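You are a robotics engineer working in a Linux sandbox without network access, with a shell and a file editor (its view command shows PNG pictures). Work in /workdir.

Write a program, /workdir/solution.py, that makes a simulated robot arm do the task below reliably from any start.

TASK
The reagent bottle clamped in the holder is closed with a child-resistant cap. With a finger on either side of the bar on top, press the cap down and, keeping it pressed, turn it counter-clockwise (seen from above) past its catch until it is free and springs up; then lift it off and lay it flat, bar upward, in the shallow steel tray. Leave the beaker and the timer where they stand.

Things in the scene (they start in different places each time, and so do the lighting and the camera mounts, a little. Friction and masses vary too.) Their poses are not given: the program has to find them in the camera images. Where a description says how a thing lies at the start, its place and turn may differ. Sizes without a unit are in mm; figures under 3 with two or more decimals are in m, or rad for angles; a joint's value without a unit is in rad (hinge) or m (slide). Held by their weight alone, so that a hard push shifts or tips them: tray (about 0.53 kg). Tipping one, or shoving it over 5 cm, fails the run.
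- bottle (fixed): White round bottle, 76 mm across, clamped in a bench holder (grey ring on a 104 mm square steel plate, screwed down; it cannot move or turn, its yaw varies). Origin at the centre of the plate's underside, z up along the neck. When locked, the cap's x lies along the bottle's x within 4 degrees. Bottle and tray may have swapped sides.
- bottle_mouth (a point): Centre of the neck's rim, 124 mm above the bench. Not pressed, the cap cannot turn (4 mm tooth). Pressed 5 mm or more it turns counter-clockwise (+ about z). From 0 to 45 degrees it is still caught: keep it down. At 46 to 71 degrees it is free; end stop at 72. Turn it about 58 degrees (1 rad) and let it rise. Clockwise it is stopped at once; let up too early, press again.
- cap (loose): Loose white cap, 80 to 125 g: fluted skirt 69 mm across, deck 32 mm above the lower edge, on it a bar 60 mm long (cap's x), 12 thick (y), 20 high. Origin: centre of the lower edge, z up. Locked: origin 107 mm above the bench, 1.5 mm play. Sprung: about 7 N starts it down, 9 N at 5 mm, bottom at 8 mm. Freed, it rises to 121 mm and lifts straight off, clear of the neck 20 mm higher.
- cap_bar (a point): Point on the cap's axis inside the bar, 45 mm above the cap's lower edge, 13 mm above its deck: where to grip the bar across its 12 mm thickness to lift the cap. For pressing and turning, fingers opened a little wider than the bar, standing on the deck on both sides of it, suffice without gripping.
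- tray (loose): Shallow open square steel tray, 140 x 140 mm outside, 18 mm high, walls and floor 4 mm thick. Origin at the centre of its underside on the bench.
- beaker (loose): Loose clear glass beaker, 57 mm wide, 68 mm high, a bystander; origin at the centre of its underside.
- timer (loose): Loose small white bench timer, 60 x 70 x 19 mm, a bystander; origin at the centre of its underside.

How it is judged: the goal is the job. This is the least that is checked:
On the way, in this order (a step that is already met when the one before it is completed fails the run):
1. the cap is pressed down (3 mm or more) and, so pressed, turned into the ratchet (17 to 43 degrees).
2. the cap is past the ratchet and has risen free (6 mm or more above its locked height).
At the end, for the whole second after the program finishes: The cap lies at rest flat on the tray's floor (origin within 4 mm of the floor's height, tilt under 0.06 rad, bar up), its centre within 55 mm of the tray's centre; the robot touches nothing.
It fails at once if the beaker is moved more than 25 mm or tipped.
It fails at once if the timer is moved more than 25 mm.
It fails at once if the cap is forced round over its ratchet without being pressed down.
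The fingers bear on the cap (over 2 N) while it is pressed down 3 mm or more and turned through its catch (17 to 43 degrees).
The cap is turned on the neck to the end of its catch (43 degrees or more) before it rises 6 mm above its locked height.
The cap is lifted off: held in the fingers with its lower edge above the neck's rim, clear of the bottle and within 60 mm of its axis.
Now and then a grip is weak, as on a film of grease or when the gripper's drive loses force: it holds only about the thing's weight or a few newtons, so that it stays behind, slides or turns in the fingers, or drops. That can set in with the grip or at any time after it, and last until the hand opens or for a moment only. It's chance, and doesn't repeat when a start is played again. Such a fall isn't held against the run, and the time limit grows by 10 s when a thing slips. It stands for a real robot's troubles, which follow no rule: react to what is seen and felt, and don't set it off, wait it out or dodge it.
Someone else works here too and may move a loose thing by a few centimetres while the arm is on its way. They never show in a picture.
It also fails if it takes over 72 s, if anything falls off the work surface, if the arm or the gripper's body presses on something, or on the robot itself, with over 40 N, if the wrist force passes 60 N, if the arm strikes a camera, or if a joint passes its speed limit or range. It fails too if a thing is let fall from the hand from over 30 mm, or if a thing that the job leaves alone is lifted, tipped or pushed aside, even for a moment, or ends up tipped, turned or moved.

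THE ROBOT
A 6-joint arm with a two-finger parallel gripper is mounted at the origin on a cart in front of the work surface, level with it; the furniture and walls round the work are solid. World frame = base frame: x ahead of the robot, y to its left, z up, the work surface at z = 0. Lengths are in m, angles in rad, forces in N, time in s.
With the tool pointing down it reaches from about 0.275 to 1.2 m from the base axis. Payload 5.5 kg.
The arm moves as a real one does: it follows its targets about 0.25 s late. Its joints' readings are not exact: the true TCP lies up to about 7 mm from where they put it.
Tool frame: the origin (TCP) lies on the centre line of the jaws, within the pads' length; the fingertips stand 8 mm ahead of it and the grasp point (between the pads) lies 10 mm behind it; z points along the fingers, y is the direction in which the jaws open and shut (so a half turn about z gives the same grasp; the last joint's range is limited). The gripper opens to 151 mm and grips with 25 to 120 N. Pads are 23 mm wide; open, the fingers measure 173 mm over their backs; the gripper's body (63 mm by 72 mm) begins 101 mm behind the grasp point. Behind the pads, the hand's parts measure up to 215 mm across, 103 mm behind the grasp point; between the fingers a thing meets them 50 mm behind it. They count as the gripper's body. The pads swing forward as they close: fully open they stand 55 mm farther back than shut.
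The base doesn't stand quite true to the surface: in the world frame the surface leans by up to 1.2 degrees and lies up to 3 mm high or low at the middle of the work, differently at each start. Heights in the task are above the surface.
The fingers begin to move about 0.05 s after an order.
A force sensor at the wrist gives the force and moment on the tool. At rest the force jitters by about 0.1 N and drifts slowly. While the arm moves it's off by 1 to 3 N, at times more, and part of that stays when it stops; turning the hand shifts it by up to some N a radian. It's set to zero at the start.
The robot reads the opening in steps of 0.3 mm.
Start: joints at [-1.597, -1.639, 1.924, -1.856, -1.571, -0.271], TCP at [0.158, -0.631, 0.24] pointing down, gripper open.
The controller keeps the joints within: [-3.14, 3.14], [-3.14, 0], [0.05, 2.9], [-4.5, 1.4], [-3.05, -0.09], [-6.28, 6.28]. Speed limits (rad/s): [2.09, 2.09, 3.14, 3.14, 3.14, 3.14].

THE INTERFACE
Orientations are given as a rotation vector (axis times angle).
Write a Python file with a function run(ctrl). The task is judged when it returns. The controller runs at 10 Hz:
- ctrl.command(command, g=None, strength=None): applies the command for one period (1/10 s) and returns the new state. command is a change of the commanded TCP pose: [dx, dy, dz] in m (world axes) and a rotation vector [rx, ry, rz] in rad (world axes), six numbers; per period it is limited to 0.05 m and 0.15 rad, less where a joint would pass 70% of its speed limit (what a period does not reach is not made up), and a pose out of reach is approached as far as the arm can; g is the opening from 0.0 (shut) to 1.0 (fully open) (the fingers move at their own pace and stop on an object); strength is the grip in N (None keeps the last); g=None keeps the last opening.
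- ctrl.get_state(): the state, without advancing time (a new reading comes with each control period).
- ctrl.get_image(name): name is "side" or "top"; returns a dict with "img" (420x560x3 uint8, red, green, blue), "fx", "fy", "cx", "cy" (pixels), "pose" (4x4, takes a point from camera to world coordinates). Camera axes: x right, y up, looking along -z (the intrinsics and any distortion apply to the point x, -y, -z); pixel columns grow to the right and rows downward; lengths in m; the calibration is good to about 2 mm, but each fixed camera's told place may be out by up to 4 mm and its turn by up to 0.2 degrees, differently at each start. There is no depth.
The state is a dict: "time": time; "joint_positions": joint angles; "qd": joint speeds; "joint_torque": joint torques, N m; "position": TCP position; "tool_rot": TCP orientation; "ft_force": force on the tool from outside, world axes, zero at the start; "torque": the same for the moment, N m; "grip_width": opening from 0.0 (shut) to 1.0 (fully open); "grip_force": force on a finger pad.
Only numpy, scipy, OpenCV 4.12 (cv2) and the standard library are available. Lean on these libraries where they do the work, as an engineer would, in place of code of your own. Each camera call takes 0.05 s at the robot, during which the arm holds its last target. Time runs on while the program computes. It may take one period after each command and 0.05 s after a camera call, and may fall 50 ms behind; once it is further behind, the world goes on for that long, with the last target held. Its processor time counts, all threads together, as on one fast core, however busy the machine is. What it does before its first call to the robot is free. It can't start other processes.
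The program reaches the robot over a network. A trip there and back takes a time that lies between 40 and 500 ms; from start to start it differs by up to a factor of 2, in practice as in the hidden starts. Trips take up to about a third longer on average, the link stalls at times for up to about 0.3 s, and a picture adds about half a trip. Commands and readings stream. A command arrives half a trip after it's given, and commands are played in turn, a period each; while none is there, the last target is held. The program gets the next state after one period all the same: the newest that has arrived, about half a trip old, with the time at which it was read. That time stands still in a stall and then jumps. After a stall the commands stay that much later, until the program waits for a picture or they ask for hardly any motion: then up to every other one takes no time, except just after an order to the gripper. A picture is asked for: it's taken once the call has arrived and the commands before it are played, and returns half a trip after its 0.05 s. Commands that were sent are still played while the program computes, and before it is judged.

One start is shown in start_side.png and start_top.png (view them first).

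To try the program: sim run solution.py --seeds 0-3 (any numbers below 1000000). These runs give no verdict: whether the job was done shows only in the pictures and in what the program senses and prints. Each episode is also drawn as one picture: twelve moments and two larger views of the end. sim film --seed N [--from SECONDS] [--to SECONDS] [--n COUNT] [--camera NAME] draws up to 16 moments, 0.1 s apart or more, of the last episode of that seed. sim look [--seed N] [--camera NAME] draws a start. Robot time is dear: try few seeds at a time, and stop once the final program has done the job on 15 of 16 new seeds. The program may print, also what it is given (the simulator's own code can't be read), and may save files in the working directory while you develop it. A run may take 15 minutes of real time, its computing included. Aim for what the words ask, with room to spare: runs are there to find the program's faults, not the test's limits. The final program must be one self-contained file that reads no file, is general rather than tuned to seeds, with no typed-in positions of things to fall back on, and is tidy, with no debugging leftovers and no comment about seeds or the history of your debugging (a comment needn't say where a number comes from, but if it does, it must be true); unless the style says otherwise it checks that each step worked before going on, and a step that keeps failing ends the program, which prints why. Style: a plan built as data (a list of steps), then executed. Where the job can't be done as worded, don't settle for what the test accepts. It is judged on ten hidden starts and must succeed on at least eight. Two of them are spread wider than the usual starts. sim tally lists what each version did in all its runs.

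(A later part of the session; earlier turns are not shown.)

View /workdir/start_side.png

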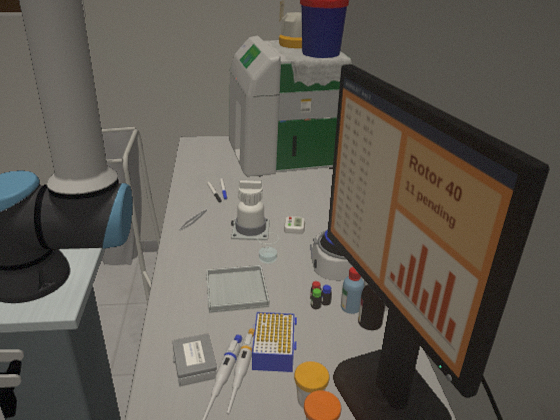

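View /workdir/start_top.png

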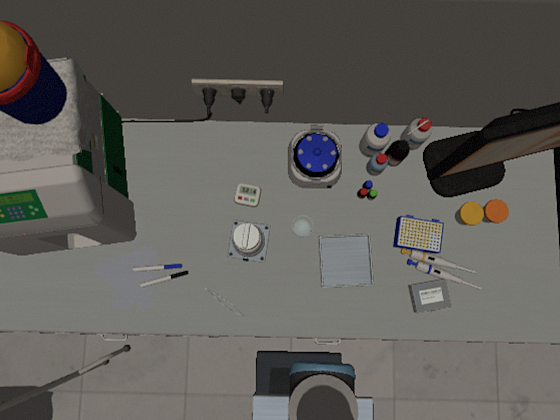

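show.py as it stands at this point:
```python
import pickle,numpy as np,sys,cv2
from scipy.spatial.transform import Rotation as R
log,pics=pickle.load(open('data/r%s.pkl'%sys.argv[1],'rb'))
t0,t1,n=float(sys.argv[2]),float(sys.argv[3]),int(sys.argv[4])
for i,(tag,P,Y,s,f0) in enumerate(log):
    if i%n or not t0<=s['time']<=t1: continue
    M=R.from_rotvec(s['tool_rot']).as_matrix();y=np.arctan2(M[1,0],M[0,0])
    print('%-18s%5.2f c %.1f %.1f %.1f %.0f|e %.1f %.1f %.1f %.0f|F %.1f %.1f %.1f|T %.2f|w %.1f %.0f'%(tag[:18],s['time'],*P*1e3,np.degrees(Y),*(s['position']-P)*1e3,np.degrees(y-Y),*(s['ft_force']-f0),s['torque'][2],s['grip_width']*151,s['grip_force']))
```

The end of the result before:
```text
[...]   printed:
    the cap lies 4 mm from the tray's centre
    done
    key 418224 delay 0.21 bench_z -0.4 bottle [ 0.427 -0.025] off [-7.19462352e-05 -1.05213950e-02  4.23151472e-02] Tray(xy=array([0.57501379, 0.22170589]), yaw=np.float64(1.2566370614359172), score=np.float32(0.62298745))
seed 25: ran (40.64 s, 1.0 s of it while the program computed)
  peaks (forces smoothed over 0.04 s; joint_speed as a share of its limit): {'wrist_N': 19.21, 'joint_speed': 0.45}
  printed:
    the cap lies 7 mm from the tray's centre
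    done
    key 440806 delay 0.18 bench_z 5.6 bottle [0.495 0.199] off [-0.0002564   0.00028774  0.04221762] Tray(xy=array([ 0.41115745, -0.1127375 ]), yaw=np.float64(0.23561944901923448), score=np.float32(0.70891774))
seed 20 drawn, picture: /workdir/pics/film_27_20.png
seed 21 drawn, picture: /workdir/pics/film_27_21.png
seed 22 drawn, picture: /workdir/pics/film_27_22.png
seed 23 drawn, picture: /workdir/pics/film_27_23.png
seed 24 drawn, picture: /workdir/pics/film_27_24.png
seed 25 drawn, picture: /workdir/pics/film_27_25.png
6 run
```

```bash
cd /workdir; python3 - <<'E'
import pickle,numpy as np
for k,t,xy in((424706,23.9,(.5137,.2787)),(410030,4.3,(.504,-.014)),(418224,22.9,(.575,.2217)),(453146,6.1,(.565,.241))):
    log,p=pickle.load(open('data/r%d.pkl'%k,'rb'));l=min(log,key=lambda l:abs(l[3]['time']-t));print(l[0],l[3]['position'],np.linalg.norm(l[3]['position']-[*xy,0]),[round(q[1],1) for q in p])
E
cat > injA.py <<'E'

_n=[0]; _g=Arm.glide_to_height
def _gh(self,z,**o):
    if o.get('speed')==0.12 and not _n[0]:
        _n[0]=1; self.tick(gap=.02); _g(self,self.target[2]+.025); self.settle(); self.tick(gap=0.)
    _g(self,z,**o)
Arm.glide_to_height=_gh
E
cat > injB.py <<'E'

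_n=[0]; _o=over_tray
def over_tray(job,h):
    if h==HOVER: _n[0]+=1
    return _o(job,h)+(np.array([-.05,0,0]) if _n[0]==1 and h!=HOVER else 0)
E
cat > injC.py <<'E'

_f=find_cap; _n=[0]
def find_cap(*a):
    c=_f(*a); _n[0]+=1
    return c._replace(xy=c.xy+.008*heading(c.yaw)) if _n[0]==1 else c
_r0=run
def run(ctrl):
    q=[]
    class S:
        def get_state(s): return ctrl.get_state()
        def get_image(s,n): return ctrl.get_image(n)
        def command(s,c,g=None,strength=None):
            q.append(ctrl.command(c,g=g,strength=strength)); return q[max(len(q)-6,0)]
    _r0(S())
E
cat solution.py injA.py rec.py > devA.py; cat solution.py injB.py rec.py > devB.py; cat solution.py rec.py injC.py > devC.py
sim run devA.py --seeds 26; sim run devB.py --seeds 27; sim run devC.py --seeds 28
```

```text
carry:glide [0.55440016 0.05449631 0.1977873 ] 0.30173434415444667 [0.1, 0.4, 25.9, 42.4]
touch_deck:glide [ 0.43817105 -0.21524189  0.23449092] 0.31593945729445244 [0.1, 0.4, 27.2, 39.3]
carry:glide [0.49261681 0.05856351 0.20013621] 0.27102583998165186 [0.1, 0.4, 24.8, 35.7]
touch_deck:glide [0.55111693 0.07357437 0.20508306] 0.26510967938662755 [0.1, 0.4, 26.6, 38.7]
seed 26: stopped at 52.15 s: the force at the wrist passed 60 N (52.15 s, 0.62 s of it while the program computed)
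  peaks (forces smoothed over 0.04 s; joint_speed as a share of its limit): {'wrist_N': 60.79, 'joint_speed': 0.43}
  printed:
      1.4 s  survey
      9.2 s  touch_deck
     11.5 s  centre_on_bar
     14.6 s  press
     20.0 s  turn
     22.7 s  let_rise failed: the cap is still caught
     44.0 s  press failed: the cap did not bottom out
     45.3 s  let_go
     50.8 s  touch_deck
     51.4 s  centre_on_bar
    key 420645 delay 0.20 bench_z 1.4 bottle [0.513 0.171] off None Tray(xy=array([ 0.58577144, -0.03457721]), yaw=np.float64(1.335176877775662), score=np.float32(0.7033849))
seed 26 drawn, picture: /workdir/pics/film_28_26.png
1 run
seed 27: ran (71.02 s, 1.24 s of it while the program computed)
  peaks (forces smoothed over 0.04 s; joint_speed as a share of its limit): {'wrist_N': 49.15, 'joint_speed': 0.45}; upsets: ['tray was moved 32 mm at 41.4 s']
  printed:
      1.8 s  survey
      9.2 s  touch_deck
     12.0 s  centre_on_bar
     16.2 s  press
     19.7 s  turn
     22.4 s  let_rise
     23.1 s  grip
     24.5 s  lift failed: the cap has slipped out of the fingers
     25.5 s  let_go
     29.1 s  look_from_afar
     37.9 s  reach_for_cap
     38.9 s  grip
     40.4 s  lift
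     43.1 s  carry
     43.4 s  sight_tray
     46.4 s  lay_down
     48.0 s  let_go
     52.5 s  inspect failed: the cap does not lie within the tray's walls
     53.4 s  look_from_afar
     60.0 s  reach_for_cap
     60.6 s  grip
     62.5 s  lift
     63.9 s  carry
     64.2 s  sight_tray
     68.0 s  lay_down
     69.6 s  let_go
    no time left for a last look
     69.6 s  inspect
    done
    key 402786 delay 0.19 bench_z 4.0 bottle [0.537 0.034] off [2.06215100e-04 1.18977259e-05 3.89652567e-02] Tray(xy=array([0.59457254, 0.3297808 ]), yaw=np.float64(1.2566370614359172), score=np.float32(0.6964766))
seed 27 drawn, picture: /workdir/pics/film_29_27.png
1 run
seed 28: ran (64.83 s, 0.97 s of it while the program computed)
  peaks (forces smoothed over 0.04 s; joint_speed as a share of its limit): {'wrist_N': 21.89, 'joint_speed': 0.43}
  printed:
      1.6 s  survey
     12.3 s  touch_deck
     18.4 s  centre_on_bar
     24.4 s  press
     29.0 s  turn
     33.6 s  let_rise
     35.2 s  grip
     37.3 s  lift
     40.7 s  carry
     40.8 s  sight_tray
     56.6 s  lay_down
     59.4 s  let_go
    the cap lies 9 mm from the tray's centre
     62.7 s  inspect
    done
    key 392765 delay 1.34 bench_z 5.8 bottle [0.532 0.174] off [-0.00157828 -0.00259232  0.04226373] Tray(xy=array([ 0.52145117, -0.08627851]), yaw=np.float64(0.3141592653589793), score=np.float32(0.6538614))
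seed 28 drawn, picture: /workdir/pics/film_30_28.png
1 run
```

```bash
cd /workdir; python3 show.py 420645 7.5 26 2; python3 show.py 420645 49 53 2; sim film --seed 26 --from 11 --to 24 --n 12
```

```bash
cd /workdir; python3 show.py 402786 9 25 2;python3 show.py 402786 32 41 3; python3 show.py 402786 45 47 1; python3 show.py 402786 66 68.5 1
```

```text
touch_deck:feel_do 7.60 c 512.9 170.7 149.4 14|e -0.0 -0.0 4.7 -0|F 0.0 -0.4 -0.1|T 0.00|w 46.1 0
touch_deck:feel_do 7.80 c 512.9 170.7 146.6 14|e 0.0 0.0 4.5 0|F -0.1 0.2 -0.1|T -0.02|w 46.1 0
touch_deck:feel_do 8.01 c 512.9 170.7 143.7 14|e -0.0 0.0 4.4 -0|F 0.3 0.0 -0.6|T -0.00|w 46.1 0
touch_deck:feel_do 8.21 c 512.9 170.7 140.6 14|e 0.3 -0.1 4.9 -0|F -1.4 -0.6 5.8|T -0.01|w 46.1 3
touch_deck:glide   8.40 c 512.9 170.7 147.3 14|e 0.4 -0.0 -4.0 0|F -1.2 -0.5 6.0|T -0.01|w 46.1 3
touch_deck:glide   8.60 c 512.9 170.7 152.5 14|e 0.3 -0.0 -7.0 -0|F -1.2 -0.2 5.5|T -0.01|w 46.1 3
touch_deck:settle  8.80 c 512.9 170.7 152.5 14|e 0.0 0.0 -2.9 0|F -0.2 -0.7 -0.2|T 0.00|w 46.1 0
touch_deck:settle  9.00 c 512.9 170.7 152.5 14|e 0.0 -0.0 -0.8 -0|F 0.0 -0.1 -0.3|T -0.01|w 46.1 0
touch_deck:settle  9.20 c 512.9 170.7 152.5 14|e -0.0 -0.0 -0.3 -0|F -0.3 -0.1 -0.5|T -0.01|w 46.1 0
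centre_on_bar:cent 9.40 c 512.9 170.7 152.2 14|e -0.0 0.0 0.1 0|F -0.1 -0.3 0.1|T -0.01|w 44.1 0
centre_on_bar:cent 9.58 c 512.9 170.7 152.2 14|e -0.0 0.0 0.1 -0|F 0.0 -0.2 0.1|T -0.01|w 40.2 0
centre_on_bar:cent 9.80 c 512.9 170.7 152.2 14|e 0.0 -0.0 0.2 -0|F -0.0 -0.2 0.1|T -0.00|w 36.0 0
centre_on_bar:cent10.00 c 512.9 170.7 152.2 14|e -0.0 -0.0 0.2 -0|F -0.1 -0.1 0.2|T 0.00|w 32.1 0
centre_on_bar:cent10.20 c 512.9 170.7 152.2 14|e -0.0 -0.0 0.1 -0|F 0.0 -0.2 0.2|T -0.00|w 28.2 0
centre_on_bar:cent10.41 c 512.9 170.7 152.2 14|e -0.0 -0.0 0.1 -0|F 0.0 -0.2 0.1|T -0.00|w 24.0 0
centre_on_bar:cent10.61 c 512.9 170.7 152.2 14|e 0.1 -0.2 0.2 -0|F 0.2 -2.8 1.0|T -0.02|w 20.1 1
centre_on_bar:glid10.80 c 513.4 168.6 152.4 14|e -0.5 2.0 0.1 -0|F 0.2 -0.0 -0.0|T -0.00|w 20.1 0
centre_on_bar:sett11.00 c 513.9 166.5 152.5 14|e -0.8 3.2 -0.0 -0|F -0.0 0.4 0.3|T -0.02|w 20.1 0
centre_on_bar:sett11.20 c 513.9 166.5 152.5 14|e -0.3 1.1 0.1 -0|F 0.4 0.3 -0.1|T -0.01|w 20.1 0
centre_on_bar:sett11.40 c 513.9 166.5 152.5 14|e -0.1 0.2 0.1 -0|F 0.3 -0.1 -0.2|T -0.00|w 20.1 0
press:press       11.60 c 513.9 166.5 152.5 14|e -0.0 0.1 0.1 -0|F 0.4 -0.1 0.0|T 0.00|w 20.1 0
press:glide       11.80 c 513.9 166.5 145.7 14|e 0.0 0.0 6.8 -0|F 0.4 -0.0 0.0|T 0.01|w 15.4 0
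press:settle      11.86 c 513.9 166.5 143.5 14|e 0.1 0.0 8.6 -0|F 0.2 -0.1 0.3|T 0.01|w 15.4 0
press:settle      12.20 c 513.9 166.5 143.5 14|e 0.2 -0.1 2.2 -0|F -2.6 -0.4 7.0|T -0.02|w 15.4 4
press:settle      12.39 c 513.9 166.5 143.5 14|e 0.3 -0.1 1.0 -0|F -2.9 -1.0 7.7|T -0.02|w 15.4 4
press:settle      12.60 c 513.9 166.5 143.5 14|e 0.3 -0.1 0.7 -0|F -3.0 -1.2 8.3|T -0.02|w 15.4 4
press:feel_down   12.80 c 513.9 166.5 142.4 14|e 0.3 -0.1 1.6 0|F -3.1 -0.9 8.4|T -0.02|w 15.4 4
press:feel_down   13.00 c 513.9 166.5 142.2 14|e 0.3 -0.1 1.4 -0|F -3.0 -1.3 8.4|T -0.02|w 15.4 4
press:feel_down   13.20 c 513.9 166.5 141.6 14|e 0.3 -0.1 1.5 -0|F -3.1 -1.3 8.8|T -0.02|w 15.4 4
press:feel_down   13.41 c 513.9 166.5 141.1 14|e 0.3 -0.1 1.4 -0|F -3.4 -1.4 9.2|T -0.01|w 15.4 4
press:feel_down   13.61 c 513.9 166.5 140.6 14|e 0.3 -0.1 1.4 -0|F -3.4 -1.4 9.4|T -0.01|w 15.4 4
press:feel_down   13.81 c 513.9 166.5 140.0 14|e 0.3 -0.1 1.4 0|F -3.2 -1.3 9.2|T -0.03|w 15.4 5
press:feel_down   14.00 c 513.9 166.5 139.6 14|e 0.4 -0.1 1.5 -0|F -3.2 -1.2 9.5|T 0.00|w 15.6 5
press:feel_down   14.21 c 513.9 166.5 139.1 14|e 0.4 -0.1 1.4 -0|F -3.0 -1.4 9.8|T -0.01|w 15.6 5
press:feel_down   14.40 c 513.9 166.5 138.7 14|e 0.4 -0.1 1.5 -0|F -4.1 -1.3 11.7|T -0.02|w 15.6 6
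press:feel_down   14.60 c 513.9 166.5 140.0 14|e 0.6 -0.2 -0.1 -0|F -6.5 -1.9 17.5|T -0.01|w 15.6 9
turn:turn         14.80 c 513.8 166.5 140.0 18|e 0.7 -0.1 0.1 -4|F -3.0 -1.7 10.0|T -0.01|w 15.6 5
turn:turn         15.01 c 513.7 166.5 140.0 22|e 0.7 -0.2 0.6 -6|F -1.3 -3.7 8.8|T -0.06|w 15.6 4
turn:turn         15.20 c 513.7 166.4 140.0 26|e 0.6 -0.2 0.8 -6|F -1.7 -3.7 9.4|T -0.08|w 15.6 4
turn:turn         15.41 c 513.7 166.4 140.0 30|e 0.6 -0.3 0.8 -6|F -2.5 -4.4 9.5|T -0.11|w 15.6 4
turn:turn         15.57 c 513.7 166.3 140.0 34|e 0.6 -0.3 0.8 -7|F -2.6 -5.2 10.3|T -0.10|w 15.6 5
turn:turn         15.80 c 513.6 166.2 140.0 38|e 0.5 -0.3 0.7 -6|F -3.7 -5.3 9.2|T -0.09|w 15.6 5
turn:turn         15.99 c 513.5 166.1 140.0 42|e 0.6 -0.4 0.7 -7|F -2.9 -6.7 9.1|T -0.20|w 15.6 8
turn:turn         16.20 c 513.5 165.9 140.0 45|e 0.6 -0.7 0.8 -6|F -2.2 -11.4 9.2|T -0.22|w 15.6 10
turn:turn         16.40 c 513.4 165.6 140.0 47|e 0.7 -0.8 0.8 -4|F -0.7 -13.5 9.4|T -0.22|w 15.6 11
turn:turn         16.60 c 513.4 165.3 140.0 48|e 0.8 -0.8 0.9 -3|F -1.7 -14.1 9.8|T -0.26|w 15.6 12
turn:turn         16.79 c 513.4 165.0 140.0 49|e 0.8 -0.7 0.9 -2|F -0.8 -13.8 8.5|T -0.25|w 15.6 11
turn:turn         17.00 c 513.4 164.7 140.0 50|e 0.9 -0.7 1.0 -2|F 0.1 -13.9 9.0|T -0.26|w 15.6 11
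turn:turn         17.20 c 513.4 164.4 140.0 51|e 0.9 -0.6 1.0 -2|F 0.6 -13.2 9.2|T -0.26|w 15.6 11
turn:turn         17.40 c 513.4 164.0 140.0 53|e 0.9 -0.6 1.0 -2|F 1.2 -12.6 9.1|T -0.23|w 15.6 11
turn:turn         17.60 c 513.4 163.8 140.0 55|e 1.0 -0.6 1.1 -3|F 1.3 -12.3 8.2|T -0.20|w 15.6 10
turn:turn         17.80 c 513.5 163.5 140.0 56|e 1.0 -0.6 1.1 -3|F 1.6 -11.9 8.5|T -0.19|w 15.6 10
turn:turn         18.01 c 513.5 163.2 140.0 58|e 1.0 -0.6 1.1 -3|F 2.1 -12.2 7.8|T -0.17|w 15.6 9
turn:turn         18.19 c 513.5 162.9 140.0 60|e 1.1 -0.6 1.1 -3|F 2.2 -11.6 8.1|T -0.17|w 15.6 9
turn:turn         18.40 c 513.6 162.7 140.0 62|e 1.1 -0.6 1.2 -3|F 2.5 -11.3 8.6|T -0.20|w 15.6 10
turn:turn         18.60 c 513.6 162.4 140.0 64|e 1.1 -0.6 1.2 -3|F 2.7 -11.9 8.1|T -0.16|w 15.6 9
turn:turn         18.80 c 513.7 162.1 140.0 66|e 1.2 -0.6 1.2 -3|F 3.4 -11.4 9.0|T -0.17|w 15.6 9
turn:turn         18.98 c 513.8 161.9 140.0 68|e 1.2 -0.6 1.3 -3|F 3.3 -11.1 9.4|T -0.17|w 15.6 9
turn:turn         19.19 c 513.9 161.6 140.0 70|e 1.2 -0.6 1.3 -4|F 4.3 -11.1 8.5|T -0.17|w 15.6 9
turn:turn         19.40 c 514.0 161.4 140.0 73|e 1.2 -0.6 1.3 -3|F 3.9 -11.3 9.0|T -0.21|w 15.6 10
turn:turn         19.60 c 514.0 161.1 140.0 74|e 1.3 -0.6 1.3 -3|F 4.4 -11.5 9.1|T -0.27|w 15.6 11
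turn:settle       19.80 c 514.0 161.1 140.0 74|e 1.4 -0.9 1.4 -1|F 4.7 -11.9 9.0|T -0.30|w 15.6 12
turn:settle       20.00 c 514.0 161.1 140.0 74|e 1.5 -1.0 1.4 -0|F 5.3 -11.7 8.8|T -0.31|w 15.6 13
let_rise:glide    20.20 c 514.0 161.1 142.3 74|e 1.5 -1.1 -0.8 -0|F 5.7 -11.5 7.9|T -0.32|w 15.6 13
let_rise:glide    20.40 c 514.0 161.1 147.4 74|e 1.4 -1.0 -4.9 -0|F 7.2 -10.8 4.3|T -0.20|w 15.6 10
let_rise:glide    20.60 c 514.0 161.1 151.5 74|e 1.3 -0.9 -5.6 -0|F 6.8 -10.0 2.7|T -0.20|w 15.6 10
let_rise:settle   20.81 c 514.0 161.1 152.0 74|e 1.1 -0.9 -2.0 -0|F 7.1 -9.7 1.7|T -0.18|w 15.6 9
let_rise:settle   21.00 c 514.0 161.1 152.0 74|e 1.1 -0.8 0.0 -0|F 6.5 -9.4 1.1|T -0.19|w 15.6 9
let_rise:settle   21.20 c 514.0 161.1 152.0 74|e 1.0 -0.8 0.7 -0|F 6.6 -8.9 1.1|T -0.18|w 15.6 9
let_rise:let_rise 21.40 c 514.0 161.1 152.0 74|e 1.0 -0.8 0.8 -0|F 6.4 -9.0 0.9|T -0.19|w 15.6 9
let_rise:glide    21.60 c 514.0 161.1 154.4 74|e 0.3 -0.1 -1.9 -0|F -0.7 -1.7 4.4|T 0.00|w 24.0 2
let_rise:glide    21.81 c 514.0 161.1 159.8 74|e 0.2 -0.1 -6.0 -0|F -0.4 -1.5 3.4|T -0.02|w 24.0 2
let_rise:glide    22.00 c 514.0 161.1 164.1 74|e 0.2 -0.1 -6.7 -0|F 0.0 -1.0 2.5|T -0.01|w 24.0 1
let_rise:settle   22.19 c 514.0 161.1 164.7 74|e 0.1 -0.0 -3.2 -0|F -0.1 -0.4 0.9|T -0.01|w 24.0 0
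let_rise:settle   22.40 c 514.0 161.1 164.7 74|e 0.0 0.0 -0.7 -0|F 0.4 -0.0 0.4|T 0.02|w 24.0 0
let_rise:settle   22.59 c 514.0 161.1 164.7 74|e 0.0 0.0 -0.1 -0|F 0.2 -0.0 0.0|T 0.01|w 24.0 0
press:press       22.80 c 514.0 161.1 164.7 74|e -0.0 0.0 0.1 0|F 0.2 -0.3 0.3|T 0.01|w 24.0 0
press:glide       22.98 c 514.0 161.1 153.9 74|e 0.2 -0.0 11.1 -0|F 0.6 -0.7 2.9|T -0.01|w 15.6 1
press:glide       23.20 c 514.0 161.1 143.0 74|e 0.6 -0.2 16.8 -0|F 1.7 -2.3 4.8|T -0.04|w 15.6 3
press:settle      23.40 c 514.0 161.1 143.0 74|e 1.2 -0.4 7.2 -0|F 5.3 -4.9 7.1|T -0.07|w 15.6 4
press:settle      23.60 c 514.0 161.1 143.0 74|e 1.5 -0.5 2.9 -0|F 5.0 -5.5 9.8|T -0.07|w 15.6 4
press:settle      23.80 c 514.0 161.1 143.0 74|e 1.5 -0.6 1.8 -0|F 4.6 -6.0 10.5|T -0.08|w 15.6 5
press:feel_down   23.99 c 514.0 161.1 143.0 74|e 1.6 -0.6 1.6 -0|F 4.7 -6.0 10.6|T -0.07|w 15.6 5
press:feel_down   24.20 c 514.0 161.1 142.9 74|e 1.6 -0.6 1.7 -0|F 4.7 -6.0 10.8|T -0.07|w 15.6 5
press:feel_down   24.40 c 514.0 161.1 142.8 74|e 1.6 -0.6 1.7 -0|F 4.8 -6.0 11.1|T -0.08|w 15.6 5
press:feel_down   24.61 c 514.0 161.1 142.8 74|e 1.6 -0.6 1.7 -0|F 4.8 -6.1 11.0|T -0.08|w 15.6 5
press:feel_down   24.80 c 514.0 161.1 142.7 74|e 1.6 -0.6 1.7 -0|F 4.7 -6.0 11.0|T -0.07|w 15.6 5
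press:feel_down   25.00 c 514.0 161.1 142.6 74|e 1.6 -0.6 1.7 -0|F 4.7 -6.3 11.2|T -0.08|w 15.6 5
press:feel_down   25.20 c 514.0 161.1 142.6 74|e 1.6 -0.6 1.7 -0|F 4.7 -6.2 11.2|T -0.08|w 15.6 5
press:feel_down   25.40 c 514.0 161.1 142.5 74|e 1.6 -0.6 1.7 -0|F 4.7 -6.2 11.1|T -0.09|w 15.6 5
press:feel_down   25.60 c 514.0 161.1 142.5 74|e 1.6 -0.6 1.7 -0|F 4.6 -6.2 11.4|T -0.08|w 15.6 5
press:feel_down   25.81 c 514.0 161.1 142.4 74|e 1.6 -0.6 1.7 -0|F 4.8 -6.2 11.3|T -0.08|w 15.6 5
press:feel_down   26.00 c 514.0 161.1 142.3 74|e 1.6 -0.6 1.7 -0|F 4.7 -6.2 11.2|T -0.08|w 15.6 5
touch_deck:feel_do49.00 c 513.2 170.6 159.8 13|e 0.0 -0.0 5.3 -0|F -0.5 0.0 0.4|T -0.05|w 46.1 3
touch_deck:feel_do49.20 c 513.2 170.6 158.1 13|e 0.1 -0.0 4.3 0|F -1.1 0.2 1.2|T -0.07|w 46.1 4
touch_deck:feel_do49.39 c 513.2 170.6 155.0 13|e 0.1 -0.0 4.9 0|F -1.0 -0.8 1.9|T -0.07|w 46.1 4
touch_deck:feel_do49.60 c 513.2 170.6 152.5 13|e 0.1 -0.1 4.6 -0|F -2.0 -0.8 3.0|T -0.08|w 46.1 5
touch_deck:feel_do49.80 c 513.2 170.6 156.4 13|e 1.1 -0.5 -0.6 -0|F -7.9 -6.7 26.8|T -0.20|w 46.1 16
touch_deck:glide  49.98 c 513.2 170.6 161.6 13|e 1.6 -0.8 -6.2 -0|F -10.3 -7.4 31.6|T -0.26|w 46.1 19
touch_deck:settle 50.21 c 513.2 170.6 163.4 13|e 0.5 -0.0 -5.3 0|F 2.2 0.3 2.1|T 0.05|w 46.1 4
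touch_deck:settle 50.36 c 513.2 170.6 163.4 13|e 0.5 0.0 -2.2 0|F 2.1 0.6 1.0|T 0.03|w 46.1 4
touch_deck:settle 50.60 c 513.2 170.6 163.4 13|e 0.4 0.0 -0.3 0|F 1.9 0.4 0.6|T 0.03|w 46.1 3
touch_deck:settle 50.81 c 513.2 170.6 163.4 13|e 0.4 0.0 0.0 0|F 2.1 0.5 -0.1|T 0.04|w 46.1 3
centre_on_bar:glid51.00 c 513.6 170.6 163.4 13|e 0.0 -0.0 0.1 -0|F 0.1 -0.0 0.1|T 0.02|w 46.1 3
centre_on_bar:sett51.01 c 513.6 170.6 163.4 13|e -0.0 0.0 0.1 0|F 0.1 0.1 0.1|T 0.03|w 46.1 3
centre_on_bar:sett51.39 c 513.6 170.6 163.4 13|e 0.0 -0.0 0.1 0|F 0.1 0.1 -0.1|T 0.03|w 46.1 3
press:glide       51.60 c 513.6 170.6 161.2 13|e 0.0 -0.0 2.3 -0|F 0.0 0.1 0.1|T 0.02|w 46.1 3
press:glide       51.80 c 513.6 170.6 154.4 13|e 0.2 -0.6 9.0 -0|F -0.3 -5.8 2.3|T -0.01|w 16.5 4
press:settle      52.01 c 513.6 170.6 154.4 13|e 0.6 -0.9 5.4 -0|F -7.5 -13.7 23.1|T -0.13|w 15.6 15
picture: /workdir/pics/part_0_26.png
```

```text
touch_deck:settle  9.03 c 537.3 33.5 155.8 -9|e 0.1 -0.0 -0.8 0|F 0.3 -0.4 -0.5|T 0.01|w 46.1 0
touch_deck:settle  9.22 c 537.3 33.5 155.8 -9|e 0.0 0.0 -0.3 0|F 0.4 -0.2 -0.0|T 0.00|w 46.1 0
centre_on_bar:cent 9.43 c 537.3 33.5 155.4 -9|e -0.0 0.0 0.1 0|F -0.1 -0.1 0.1|T 0.00|w 46.1 0
centre_on_bar:cent 9.62 c 537.3 33.5 155.4 -9|e -0.0 -0.0 0.2 -0|F -0.1 -0.2 -0.1|T -0.00|w 42.2 0
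centre_on_bar:cent 9.82 c 537.3 33.5 155.4 -9|e 0.0 -0.0 0.2 -0|F 0.0 -0.2 0.1|T -0.00|w 39.1 0
centre_on_bar:cent10.02 c 537.3 33.5 155.4 -9|e 0.0 0.0 0.2 -0|F 0.0 -0.2 0.0|T 0.00|w 36.0 0
centre_on_bar:cent10.22 c 537.3 33.5 155.4 -9|e -0.0 0.0 0.2 -0|F -0.0 -0.1 0.1|T -0.00|w 32.1 0
centre_on_bar:cent10.43 c 537.3 33.5 155.4 -9|e 0.0 -0.0 0.2 -0|F 0.0 -0.1 0.0|T 0.00|w 29.1 0
centre_on_bar:cent10.62 c 537.3 33.5 155.4 -9|e 0.0 -0.0 0.2 -0|F -0.1 -0.3 -0.0|T -0.00|w 26.0 0
centre_on_bar:cent10.82 c 537.3 33.5 155.4 -9|e -0.0 -0.0 0.2 -0|F -0.1 -0.2 0.0|T -0.00|w 22.1 0
centre_on_bar:cent11.02 c 537.3 33.5 155.4 -9|e -0.0 0.0 0.1 0|F -0.2 -0.1 -0.0|T -0.00|w 19.0 0
centre_on_bar:cent11.22 c 537.3 33.5 155.4 -9|e -0.0 0.0 0.2 -0|F -0.1 -0.1 0.1|T 0.00|w 15.9 0
centre_on_bar:cent11.43 c 537.3 33.5 155.4 -9|e 0.1 -0.3 0.3 -0|F -1.1 -3.2 1.6|T -0.02|w 12.0 2
centre_on_bar:sett11.62 c 537.2 32.4 155.7 -9|e 0.2 1.1 -0.0 -0|F -0.6 -0.1 -0.0|T -0.00|w 15.4 0
centre_on_bar:sett11.82 c 537.2 32.4 155.7 -9|e 0.1 0.6 0.0 -0|F -0.1 0.1 0.2|T -0.00|w 15.4 0
centre_on_bar:sett12.02 c 537.2 32.4 155.7 -9|e 0.0 0.2 0.1 0|F -0.1 -0.0 0.0|T -0.01|w 15.4 0
press:glide       12.22 c 537.2 32.4 153.4 -9|e 0.0 0.0 2.4 -0|F -0.2 -0.3 -0.1|T -0.00|w 15.4 0
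press:glide       12.43 c 537.2 32.4 146.8 -9|e 0.0 -0.0 8.9 -0|F -0.1 -0.1 0.2|T 0.00|w 15.4 0
press:settle      12.62 c 537.2 32.4 146.8 -9|e 0.0 -0.0 5.4 -0|F -0.0 -0.2 -0.4|T -0.00|w 15.4 0
press:settle      12.82 c 537.2 32.4 146.8 -9|e 0.3 -0.1 2.1 0|F -1.8 0.9 6.8|T 0.02|w 15.4 3
press:settle      13.02 c 537.2 32.4 146.8 -9|e 0.3 -0.0 1.0 0|F -1.8 1.0 7.6|T 0.02|w 15.4 4
press:feel_down   13.22 c 537.2 32.4 146.2 -9|e 0.3 -0.0 1.3 0|F -1.7 0.9 7.5|T 0.02|w 15.4 4
press:feel_down   13.41 c 537.2 32.4 145.8 -9|e 0.4 -0.1 1.6 0|F -1.7 1.0 7.6|T 0.02|w 15.4 4
press:feel_down   13.62 c 537.2 32.4 145.5 -9|e 0.4 -0.0 1.4 0|F -1.9 1.0 7.6|T 0.03|w 15.4 4
press:feel_down   13.82 c 537.2 32.4 145.0 -9|e 0.4 -0.1 1.5 0|F -1.8 1.2 7.7|T 0.02|w 15.4 4
press:feel_down   14.02 c 537.2 32.4 144.7 -9|e 0.4 -0.0 1.5 0|F -1.7 1.1 7.7|T 0.03|w 15.4 4
press:feel_down   14.22 c 537.2 32.4 144.3 -9|e 0.4 -0.0 1.5 0|F -1.8 1.3 8.1|T 0.02|w 15.4 4
press:feel_down   14.40 c 537.2 32.4 143.9 -9|e 0.4 -0.0 1.5 0|F -1.7 1.1 8.2|T 0.03|w 15.4 4
press:feel_down   14.62 c 537.2 32.4 143.5 -9|e 0.4 -0.1 1.5 0|F -1.5 1.3 8.1|T 0.02|w 15.4 4
press:feel_down   14.82 c 537.2 32.4 143.1 -9|e 0.4 -0.1 1.5 0|F -1.9 1.6 8.5|T 0.03|w 15.4 4
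press:feel_down   15.02 c 537.2 32.4 142.7 -9|e 0.4 -0.1 1.6 0|F -1.9 1.5 8.6|T 0.03|w 15.4 4
press:feel_down   15.22 c 537.2 32.4 142.4 -9|e 0.5 -0.1 1.5 -0|F -1.5 1.2 8.7|T 0.02|w 15.4 4
press:feel_down   15.41 c 537.2 32.4 142.0 -9|e 0.5 -0.1 1.6 0|F -1.6 1.1 8.7|T 0.02|w 15.4 4
press:feel_down   15.62 c 537.2 32.4 141.8 -9|e 0.5 -0.1 1.5 0|F -1.9 1.2 8.6|T 0.01|w 15.4 5
press:feel_down   15.82 c 537.2 32.4 141.4 -9|e 0.5 -0.1 1.5 0|F -1.9 1.2 9.1|T 0.01|w 15.4 5
press:feel_down   16.02 c 537.2 32.4 141.0 -9|e 0.6 -0.1 1.6 0|F -2.1 1.0 11.0|T 0.01|w 15.4 6
press:feel_down   16.23 c 537.2 32.4 142.6 -9|e 0.8 -0.2 -0.1 0|F -2.9 0.9 13.8|T 0.01|w 15.4 7
turn:turn         16.43 c 537.1 32.4 142.6 -5|e 1.0 -0.2 -0.0 -4|F -2.3 0.4 13.3|T 0.00|w 15.4 7
turn:turn         16.62 c 537.1 32.4 142.6 -1|e 0.9 -0.3 0.6 -7|F 0.7 -0.5 9.5|T -0.03|w 15.4 4
turn:turn         16.82 c 537.1 32.4 142.6 3|e 0.9 -0.3 1.0 -8|F 0.6 -0.4 8.9|T -0.03|w 15.4 4
turn:turn         17.02 c 537.1 32.4 142.6 7|e 0.8 -0.2 1.0 -8|F 0.7 -0.1 8.3|T -0.03|w 15.4 4
turn:turn         17.23 c 537.1 32.4 142.6 11|e 0.8 -0.2 1.0 -8|F 0.0 0.1 9.8|T -0.02|w 15.4 4
turn:turn         17.43 c 537.1 32.4 142.6 15|e 0.8 -0.2 1.0 -8|F 0.4 -0.5 9.4|T -0.03|w 15.4 4
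turn:turn         17.62 c 537.1 32.4 142.6 19|e 0.8 -0.2 1.0 -8|F 0.2 -0.6 9.3|T -0.04|w 15.4 4
turn:turn         17.82 c 537.1 32.4 142.6 23|e 0.8 -0.2 1.0 -8|F -0.6 0.1 8.9|T -0.03|w 15.4 4
turn:turn         18.02 c 537.1 32.4 142.6 27|e 0.8 -0.2 1.0 -8|F 0.3 -0.6 8.8|T -0.04|w 15.4 4
turn:turn         18.07 c 537.1 32.4 142.6 31|e 0.8 -0.2 1.0 -11|F 0.7 -1.1 8.3|T -0.02|w 15.4 4
turn:turn         18.42 c 537.1 32.4 142.6 35|e 0.8 -0.2 1.0 -8|F 0.2 -0.9 9.1|T -0.03|w 15.4 4
turn:turn         18.62 c 537.1 32.4 142.6 39|e 0.8 -0.2 1.0 -8|F 0.8 -0.4 8.9|T -0.04|w 15.4 4
turn:turn         18.82 c 537.1 32.4 142.6 43|e 0.8 -0.2 1.0 -8|F -0.4 -0.1 8.8|T -0.04|w 15.4 4
turn:turn         19.02 c 537.1 32.4 142.6 47|e 0.8 -0.2 1.0 -8|F -0.6 0.6 9.2|T -0.03|w 15.4 4
turn:turn         19.21 c 537.1 32.4 142.6 51|e 0.8 -0.2 1.0 -8|F -0.3 -0.0 8.9|T -0.03|w 15.4 4
turn:settle       19.43 c 537.1 32.4 142.6 52|e 0.8 -0.2 1.0 -5|F -0.4 0.8 9.0|T -0.04|w 15.4 4
turn:settle       19.62 c 537.1 32.4 142.6 52|e 0.8 -0.2 1.0 -2|F -0.5 0.5 8.9|T -0.03|w 15.4 4
let_rise:glide    19.82 c 537.1 32.4 143.2 52|e 0.8 -0.2 0.4 -0|F -0.1 0.3 8.9|T -0.03|w 15.4 4
let_rise:glide    20.02 c 537.1 32.4 147.3 52|e 0.8 -0.2 -3.6 -0|F -0.1 0.1 8.9|T -0.03|w 15.4 4
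let_rise:glide    20.23 c 537.1 32.4 152.3 52|e 0.7 -0.2 -7.4 -0|F -0.3 0.1 8.3|T -0.03|w 15.4 4
let_rise:glide    20.42 c 537.1 32.4 154.6 52|e 0.6 -0.2 -6.3 -0|F -0.3 -0.4 6.3|T -0.03|w 15.4 3
let_rise:settle   20.62 c 537.1 32.4 154.6 52|e 0.6 -0.2 -2.1 -0|F -0.0 -1.0 5.4|T -0.01|w 15.4 3
let_rise:settle   20.82 c 537.1 32.4 154.6 52|e 0.5 -0.2 -0.1 -0|F -0.1 -1.4 4.7|T -0.01|w 15.4 2
let_rise:settle   21.02 c 537.1 32.4 154.6 52|e 0.5 -0.2 0.5 -0|F 0.3 -1.2 4.5|T -0.02|w 15.6 2
let_rise:glide    21.22 c 537.1 32.4 155.2 52|e 0.5 -0.2 -0.0 -0|F 0.2 -1.4 4.4|T -0.01|w 15.6 2
let_rise:glide    21.42 c 537.1 32.4 159.5 52|e 0.1 0.1 -4.5 0|F -1.9 1.2 3.7|T 0.01|w 24.0 2
let_rise:glide    21.61 c 537.1 32.4 164.9 52|e 0.1 0.0 -8.7 0|F -1.8 1.0 3.0|T 0.01|w 24.0 2
let_rise:glide    21.82 c 537.1 32.4 167.2 52|e -0.0 0.0 -7.1 0|F -1.0 1.0 1.4|T 0.02|w 24.0 1
let_rise:settle   22.02 c 537.1 32.4 167.2 52|e 0.0 -0.0 -2.8 0|F -0.9 -0.2 0.3|T 0.01|w 24.0 0
let_rise:settle   22.22 c 537.1 32.4 167.2 52|e 0.0 -0.0 -0.7 0|F -0.2 0.2 0.1|T 0.01|w 24.0 0
let_rise:settle   22.42 c 537.1 32.4 167.2 52|e -0.0 -0.0 -0.0 -0|F -0.3 -0.0 -0.0|T 0.00|w 24.0 0
grip:settle       22.60 c 537.1 32.4 167.2 52|e -0.0 0.0 0.2 0|F -0.1 0.0 -0.1|T 0.00|w 24.0 0
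grip:settle       22.81 c 537.1 32.4 167.2 52|e 0.0 0.0 0.2 0|F -0.1 0.2 0.3|T 0.01|w 9.8 32
grip:settle       23.02 c 537.1 32.4 167.2 52|e 0.0 0.0 0.2 0|F 0.1 0.1 0.1|T 0.00|w 10.6 24
lift:glide        23.23 c 537.1 32.4 169.9 52|e 0.0 -0.0 -2.4 -0|F 0.2 0.0 -0.0|T 0.00|w 10.9 16
lift:glide        23.43 c 537.1 32.4 187.2 52|e 0.0 0.0 -19.5 0|F 0.5 0.0 -0.6|T 0.01|w 10.9 16
lift:glide        23.62 c 537.1 32.4 204.5 52|e -0.2 0.1 -31.3 0|F -0.1 0.2 -1.3|T 0.00|w 10.9 13
lift:settle       23.82 c 537.1 32.4 207.2 52|e 0.1 -0.0 -19.1 -0|F 0.4 1.7 -0.3|T 0.01|w 2.5 0
lift:settle       24.02 c 537.1 32.4 207.2 52|e 0.2 -0.0 -6.3 0|F -0.2 0.3 -0.0|T 0.01|w 0.0 0
lift:settle       24.22 c 537.1 32.4 207.2 52|e 0.1 -0.0 -1.3 0|F -0.0 0.6 0.3|T -0.00|w 0.0 0
lift:settle       24.42 c 537.1 32.4 207.2 52|e 0.0 0.0 -0.1 0|F -0.1 0.5 0.0|T 0.01|w 0.0 0
let_go:set_gap    24.61 c 537.1 32.4 207.2 52|e 0.0 -0.0 0.1 0|F 0.1 0.3 -0.1|T 0.01|w 0.0 0
let_go:settle     24.82 c 537.1 32.4 207.2 52|e 0.0 0.0 0.2 0|F 0.0 0.2 -0.0|T 0.00|w 10.3 0
reach_for_cap:sett32.29 c 537.6 33.9 167.6 53|e 0.0 -0.0 9.3 0|F -1.1 -1.1 -1.4|T -0.00|w 46.1 0
reach_for_cap:sett32.59 c 537.6 33.9 167.6 53|e -0.0 -0.0 1.2 0|F -0.1 0.2 0.4|T -0.00|w 46.1 0
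reach_for_cap:sett32.88 c 537.6 33.9 167.6 53|e 0.0 0.0 0.3 -0|F -0.1 0.2 0.1|T -0.00|w 46.1 0
reach_for_cap:feel33.19 c 537.6 33.9 162.9 52|e 0.0 -0.0 4.3 0|F -0.2 -0.1 0.1|T 0.01|w 46.1 0
reach_for_cap:feel33.49 c 537.6 33.9 161.0 52|e 0.0 0.0 3.5 0|F -0.3 0.1 -0.0|T 0.01|w 46.1 0
reach_for_cap:feel33.77 c 537.6 33.9 157.6 52|e 0.0 -0.0 4.3 0|F 0.1 0.1 0.5|T 0.01|w 46.1 0
reach_for_cap:feel34.09 c 537.6 33.9 154.8 52|e 0.1 -0.0 4.0 0|F -0.2 0.3 2.0|T 0.00|w 46.1 1
reach_for_cap:feel34.38 c 537.6 33.9 152.2 52|e 0.2 -0.0 4.1 0|F 0.1 0.3 2.7|T 0.01|w 46.1 1
reach_for_cap:glid34.69 c 537.6 33.9 164.5 52|e 0.2 0.0 -10.8 0|F 0.1 0.7 3.5|T 0.03|w 46.1 2
reach_for_cap:sett34.98 c 537.6 33.9 167.2 52|e 0.1 -0.0 -7.7 0|F -0.1 0.3 1.6|T 0.00|w 46.1 1
reach_for_cap:sett35.27 c 537.6 33.9 167.2 52|e 0.1 -0.0 -1.3 0|F 0.4 -0.1 0.1|T 0.00|w 46.1 0
reach_for_cap:sett35.59 c 537.6 33.9 167.2 52|e -0.0 0.0 -0.2 0|F 0.5 -0.1 -0.2|T 0.00|w 46.1 0
reach_for_cap:cent35.88 c 537.6 33.9 167.0 53|e -0.0 0.0 0.1 0|F -0.1 0.0 -0.1|T 0.00|w 42.2 0
reach_for_cap:cent36.19 c 537.6 33.9 167.0 53|e 0.0 -0.0 0.1 -0|F -0.1 0.1 0.0|T 0.00|w 36.0 0
reach_for_cap:cent36.49 c 537.6 33.9 167.0 53|e 0.0 0.0 0.1 0|F -0.2 0.1 0.0|T 0.00|w 30.2 0
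reach_for_cap:cent36.78 c 537.6 33.9 167.0 53|e -0.0 -0.0 0.1 -0|F -0.1 0.1 -0.0|T 0.01|w 24.3 0
reach_for_cap:cent37.08 c 537.6 33.9 167.0 53|e 0.0 -0.0 0.1 0|F -0.2 0.2 -0.1|T 0.01|w 18.2 0
reach_for_cap:cent37.38 c 537.6 33.9 167.0 53|e 0.0 -0.0 0.1 -0|F -0.3 0.1 -0.0|T 0.01|w 12.3 0
reach_for_cap:glid37.53 c 537.6 33.9 167.2 53|e -0.0 0.0 -0.0 0|F -0.3 0.0 0.3|T 0.00|w 10.6 20
grip:set_gap      37.98 c 537.6 33.9 167.2 53|e -0.0 -0.0 0.0 -0|F 0.0 -0.0 -0.0|T 0.00|w 15.4 0
grip:settle       38.29 c 537.6 33.9 167.2 53|e 0.0 0.0 0.1 0|F -0.1 -0.2 0.1|T -0.00|w 24.0 0
grip:settle       38.59 c 537.6 33.9 167.3 53|e -0.0 -0.0 -0.0 -0|F 0.1 -0.1 0.2|T 0.00|w 24.0 0
grip:settle       38.88 c 537.6 33.9 167.3 53|e 0.0 -0.0 0.0 0|F -0.0 -0.1 0.5|T -0.00|w 10.1 31
lift:glide        39.18 c 537.6 33.9 187.3 53|e -0.0 -0.0 -19.9 0|F 0.1 -0.0 0.2|T -0.00|w 10.1 31
lift:glide        39.48 c 537.6 33.9 207.3 53|e -0.2 0.0 -31.1 0|F -0.1 -0.7 -2.1|T 0.00|w 9.8 31
lift:settle       39.78 c 537.6 33.9 207.3 53|e 0.1 -0.0 -8.7 0|F -0.9 0.2 -1.8|T 0.01|w 9.8 31
lift:settle       40.09 c 537.6 33.9 207.3 53|e -0.1 0.0 -1.1 0|F -0.2 0.5 -0.7|T 0.00|w 9.2 35
lift:settle       40.38 c 537.6 33.9 207.3 53|e -0.1 0.0 -0.2 -0|F -0.4 0.3 -0.9|T 0.01|w 9.2 35
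carry:glide       40.68 c 543.4 51.2 207.3 53|e -5.7 -16.6 -0.1 -0|F -0.6 0.3 -0.6|T 0.01|w 9.2 35
carry:glide       40.99 c 559.5 98.7 207.3 53|e -16.4 -48.6 -0.1 -0|F -0.4 -1.1 -1.9|T -0.00|w 9.2 35
lay_down:settle   45.08 c 554.1 326.7 73.6 53|e -0.0 -0.1 1.3 0|F -1.3 -0.4 -1.1|T 0.00|w 9.2 35
lay_down:settle   45.19 c 554.1 326.7 73.6 53|e -0.1 -0.0 0.5 0|F -0.8 -0.0 -1.1|T 0.01|w 9.2 35
lay_down:settle   45.28 c 554.1 326.7 73.6 53|e -0.1 -0.0 0.2 0|F -0.4 -0.1 -0.6|T 0.00|w 9.2 35
lay_down:settle   45.39 c 554.1 326.7 73.6 53|e -0.0 0.0 0.1 0|F -0.8 -0.1 0.3|T 0.01|w 9.2 35
lay_down:feel_down45.48 c 554.1 326.7 73.0 53|e 0.0 0.0 0.7 -0|F 0.1 -0.0 0.1|T -0.00|w 9.2 35
lay_down:feel_down45.58 c 554.1 326.7 72.2 53|e 0.0 0.0 1.4 -0|F 0.1 0.1 0.7|T -0.00|w 9.2 36
lay_down:feel_down45.68 c 554.1 326.7 71.5 53|e 0.1 0.1 1.9 -0|F -0.4 -0.0 2.6|T -0.01|w 9.2 36
lay_down:feel_down45.78 c 554.1 326.7 71.2 53|e 0.3 0.1 1.9 -0|F -0.8 -0.7 6.5|T 0.01|w 9.2 36
lay_down:feel_down45.88 c 554.1 326.7 73.2 53|e 0.5 0.1 -0.2 0|F -1.4 -1.5 10.3|T 0.03|w 9.2 37
lay_down:settle   45.98 c 554.1 326.7 73.2 53|e 0.7 0.1 -0.5 -0|F -2.1 -2.0 14.1|T 0.04|w 9.2 37
lay_down:settle   46.08 c 554.1 326.7 73.2 53|e 0.7 0.1 -0.4 -0|F -2.2 -1.9 12.5|T 0.04|w 9.2 37
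lay_down:settle   46.18 c 554.1 326.7 73.2 53|e 0.5 0.1 -0.2 0|F -1.6 -1.2 8.4|T 0.03|w 9.2 37
lay_down:settle   46.29 c 554.1 326.7 73.2 53|e 0.4 0.1 0.0 -0|F -1.0 -0.8 6.1|T 0.02|w 9.2 36
lay_down:settle   46.38 c 554.1 326.7 73.2 53|e 0.3 0.1 0.1 -0|F -0.7 -0.5 5.1|T 0.01|w 9.2 36
let_go:set_gap    46.49 c 554.1 326.7 73.2 53|e 0.3 0.0 0.1 -0|F -0.3 -0.3 4.4|T 0.01|w 9.2 36
let_go:settle     46.59 c 554.1 326.7 73.2 53|e 0.2 0.0 0.1 -0|F 0.7 -0.0 -0.0|T 0.01|w 11.7 4
let_go:settle     46.69 c 554.1 326.7 73.2 53|e 0.0 -0.0 -0.1 -0|F 0.3 -0.0 -0.1|T 0.01|w 27.7 0
let_go:settle     46.78 c 554.1 326.7 73.2 53|e 0.0 -0.0 -0.1 0|F 0.2 0.1 0.1|T 0.00|w 32.1 0
let_go:settle     46.89 c 554.1 326.7 73.2 53|e 0.0 -0.0 -0.1 -0|F 0.3 0.0 0.1|T 0.01|w 32.1 0
let_go:glide      46.99 c 554.1 326.7 76.3 53|e 0.0 -0.0 -3.3 -0|F 0.4 -0.0 0.0|T 0.01|w 32.1 0
lay_down:feel_down66.03 c 594.5 329.7 68.8 54|e -0.0 0.0 1.4 0|F -0.3 0.0 0.1|T 0.01|w 10.1 30
lay_down:feel_down66.12 c 594.5 329.7 68.1 54|e 0.0 0.0 1.9 0|F -0.4 -0.0 0.1|T 0.00|w 10.1 30
lay_down:feel_down66.22 c 594.5 329.7 67.8 54|e -0.0 0.0 1.7 0|F -0.0 -0.4 0.1|T 0.00|w 10.1 30
lay_down:feel_down66.32 c 594.5 329.7 67.2 54|e 0.0 0.0 1.7 0|F -0.2 -0.2 -0.3|T 0.00|w 10.1 30
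lay_down:feel_down66.42 c 594.5 329.7 66.7 54|e 0.0 0.0 1.7 0|F -0.3 0.1 -0.1|T 0.00|w 10.1 30
lay_down:feel_down66.53 c 594.5 329.7 66.2 54|e 0.0 0.0 1.7 0|F -0.4 0.1 -0.2|T 0.00|w 10.1 30
lay_down:feel_down66.62 c 594.5 329.7 65.6 54|e -0.0 0.0 1.7 -0|F -0.1 0.0 -0.3|T 0.01|w 10.1 30
lay_down:feel_down66.72 c 594.5 329.7 65.1 54|e 0.0 0.0 1.7 0|F -0.1 0.1 -0.0|T 0.00|w 10.1 30
lay_down:feel_down66.82 c 594.5 329.7 64.6 54|e 0.0 0.0 1.7 0|F -0.3 0.0 0.0|T 0.01|w 10.1 30
lay_down:feel_down66.92 c 594.5 329.7 64.1 54|e 0.0 0.0 1.6 0|F -0.3 0.0 -0.3|T 0.01|w 10.1 30
lay_down:feel_down67.02 c 594.5 329.7 63.5 54|e -0.0 0.0 1.7 0|F -0.5 0.0 -0.2|T 0.01|w 10.1 30
lay_down:feel_down67.12 c 594.5 329.7 63.0 54|e -0.0 0.0 1.6 0|F -0.2 0.1 -0.4|T 0.01|w 10.1 30
lay_down:feel_down67.22 c 594.5 329.7 62.5 54|e -0.0 0.0 1.7 0|F -0.1 0.3 -0.6|T 0.00|w 10.1 30
lay_down:feel_down67.33 c 594.5 329.7 62.0 54|e 0.0 0.0 1.7 0|F 0.1 -0.2 -0.3|T 0.01|w 10.1 30
lay_down:feel_down67.41 c 594.5 329.7 61.5 54|e -0.0 0.0 1.7 0|F -0.1 0.1 -0.1|T 0.01|w 10.1 30
lay_down:feel_down67.52 c 594.5 329.7 61.0 54|e 0.1 0.0 1.8 0|F -0.8 -0.2 3.3|T 0.00|w 10.1 30
lay_down:feel_down67.62 c 594.5 329.7 62.8 54|e 0.3 0.1 -0.4 0|F -1.5 0.1 3.9|T 0.01|w 9.8 30
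lay_down:settle   67.72 c 594.5 329.7 62.8 54|e 0.3 0.1 -0.7 0|F -1.5 0.0 5.9|T 0.01|w 9.8 30
lay_down:settle   67.83 c 594.5 329.7 62.8 54|e 0.4 0.1 -0.5 0|F -0.2 0.5 2.2|T 0.01|w 9.8 29
lay_down:settle   67.92 c 594.5 329.7 62.8 54|e 0.2 0.1 -0.3 0|F -0.4 0.4 0.8|T 0.01|w 9.8 30
lay_down:settle   68.02 c 594.5 329.7 62.8 54|e 0.1 0.0 -0.2 0|F -0.5 -0.0 0.2|T 0.00|w 9.8 30
let_go:set_gap    68.08 c 594.5 329.7 62.8 54|e 0.1 0.0 -0.2 0|F -0.6 0.1 -0.1|T 0.00|w 9.8 30
let_go:settle     68.22 c 594.5 329.7 62.8 54|e 0.0 0.0 -0.1 0|F -0.6 0.0 0.8|T 0.01|w 17.6 0
let_go:settle     68.32 c 594.5 329.7 62.8 54|e 0.1 0.0 0.0 0|F -0.5 0.2 0.9|T 0.00|w 31.3 0
let_go:settle     68.41 c 594.5 329.7 62.8 54|e 0.1 0.0 0.0 0|F -0.4 0.1 0.7|T 0.00|w 32.1 0
```

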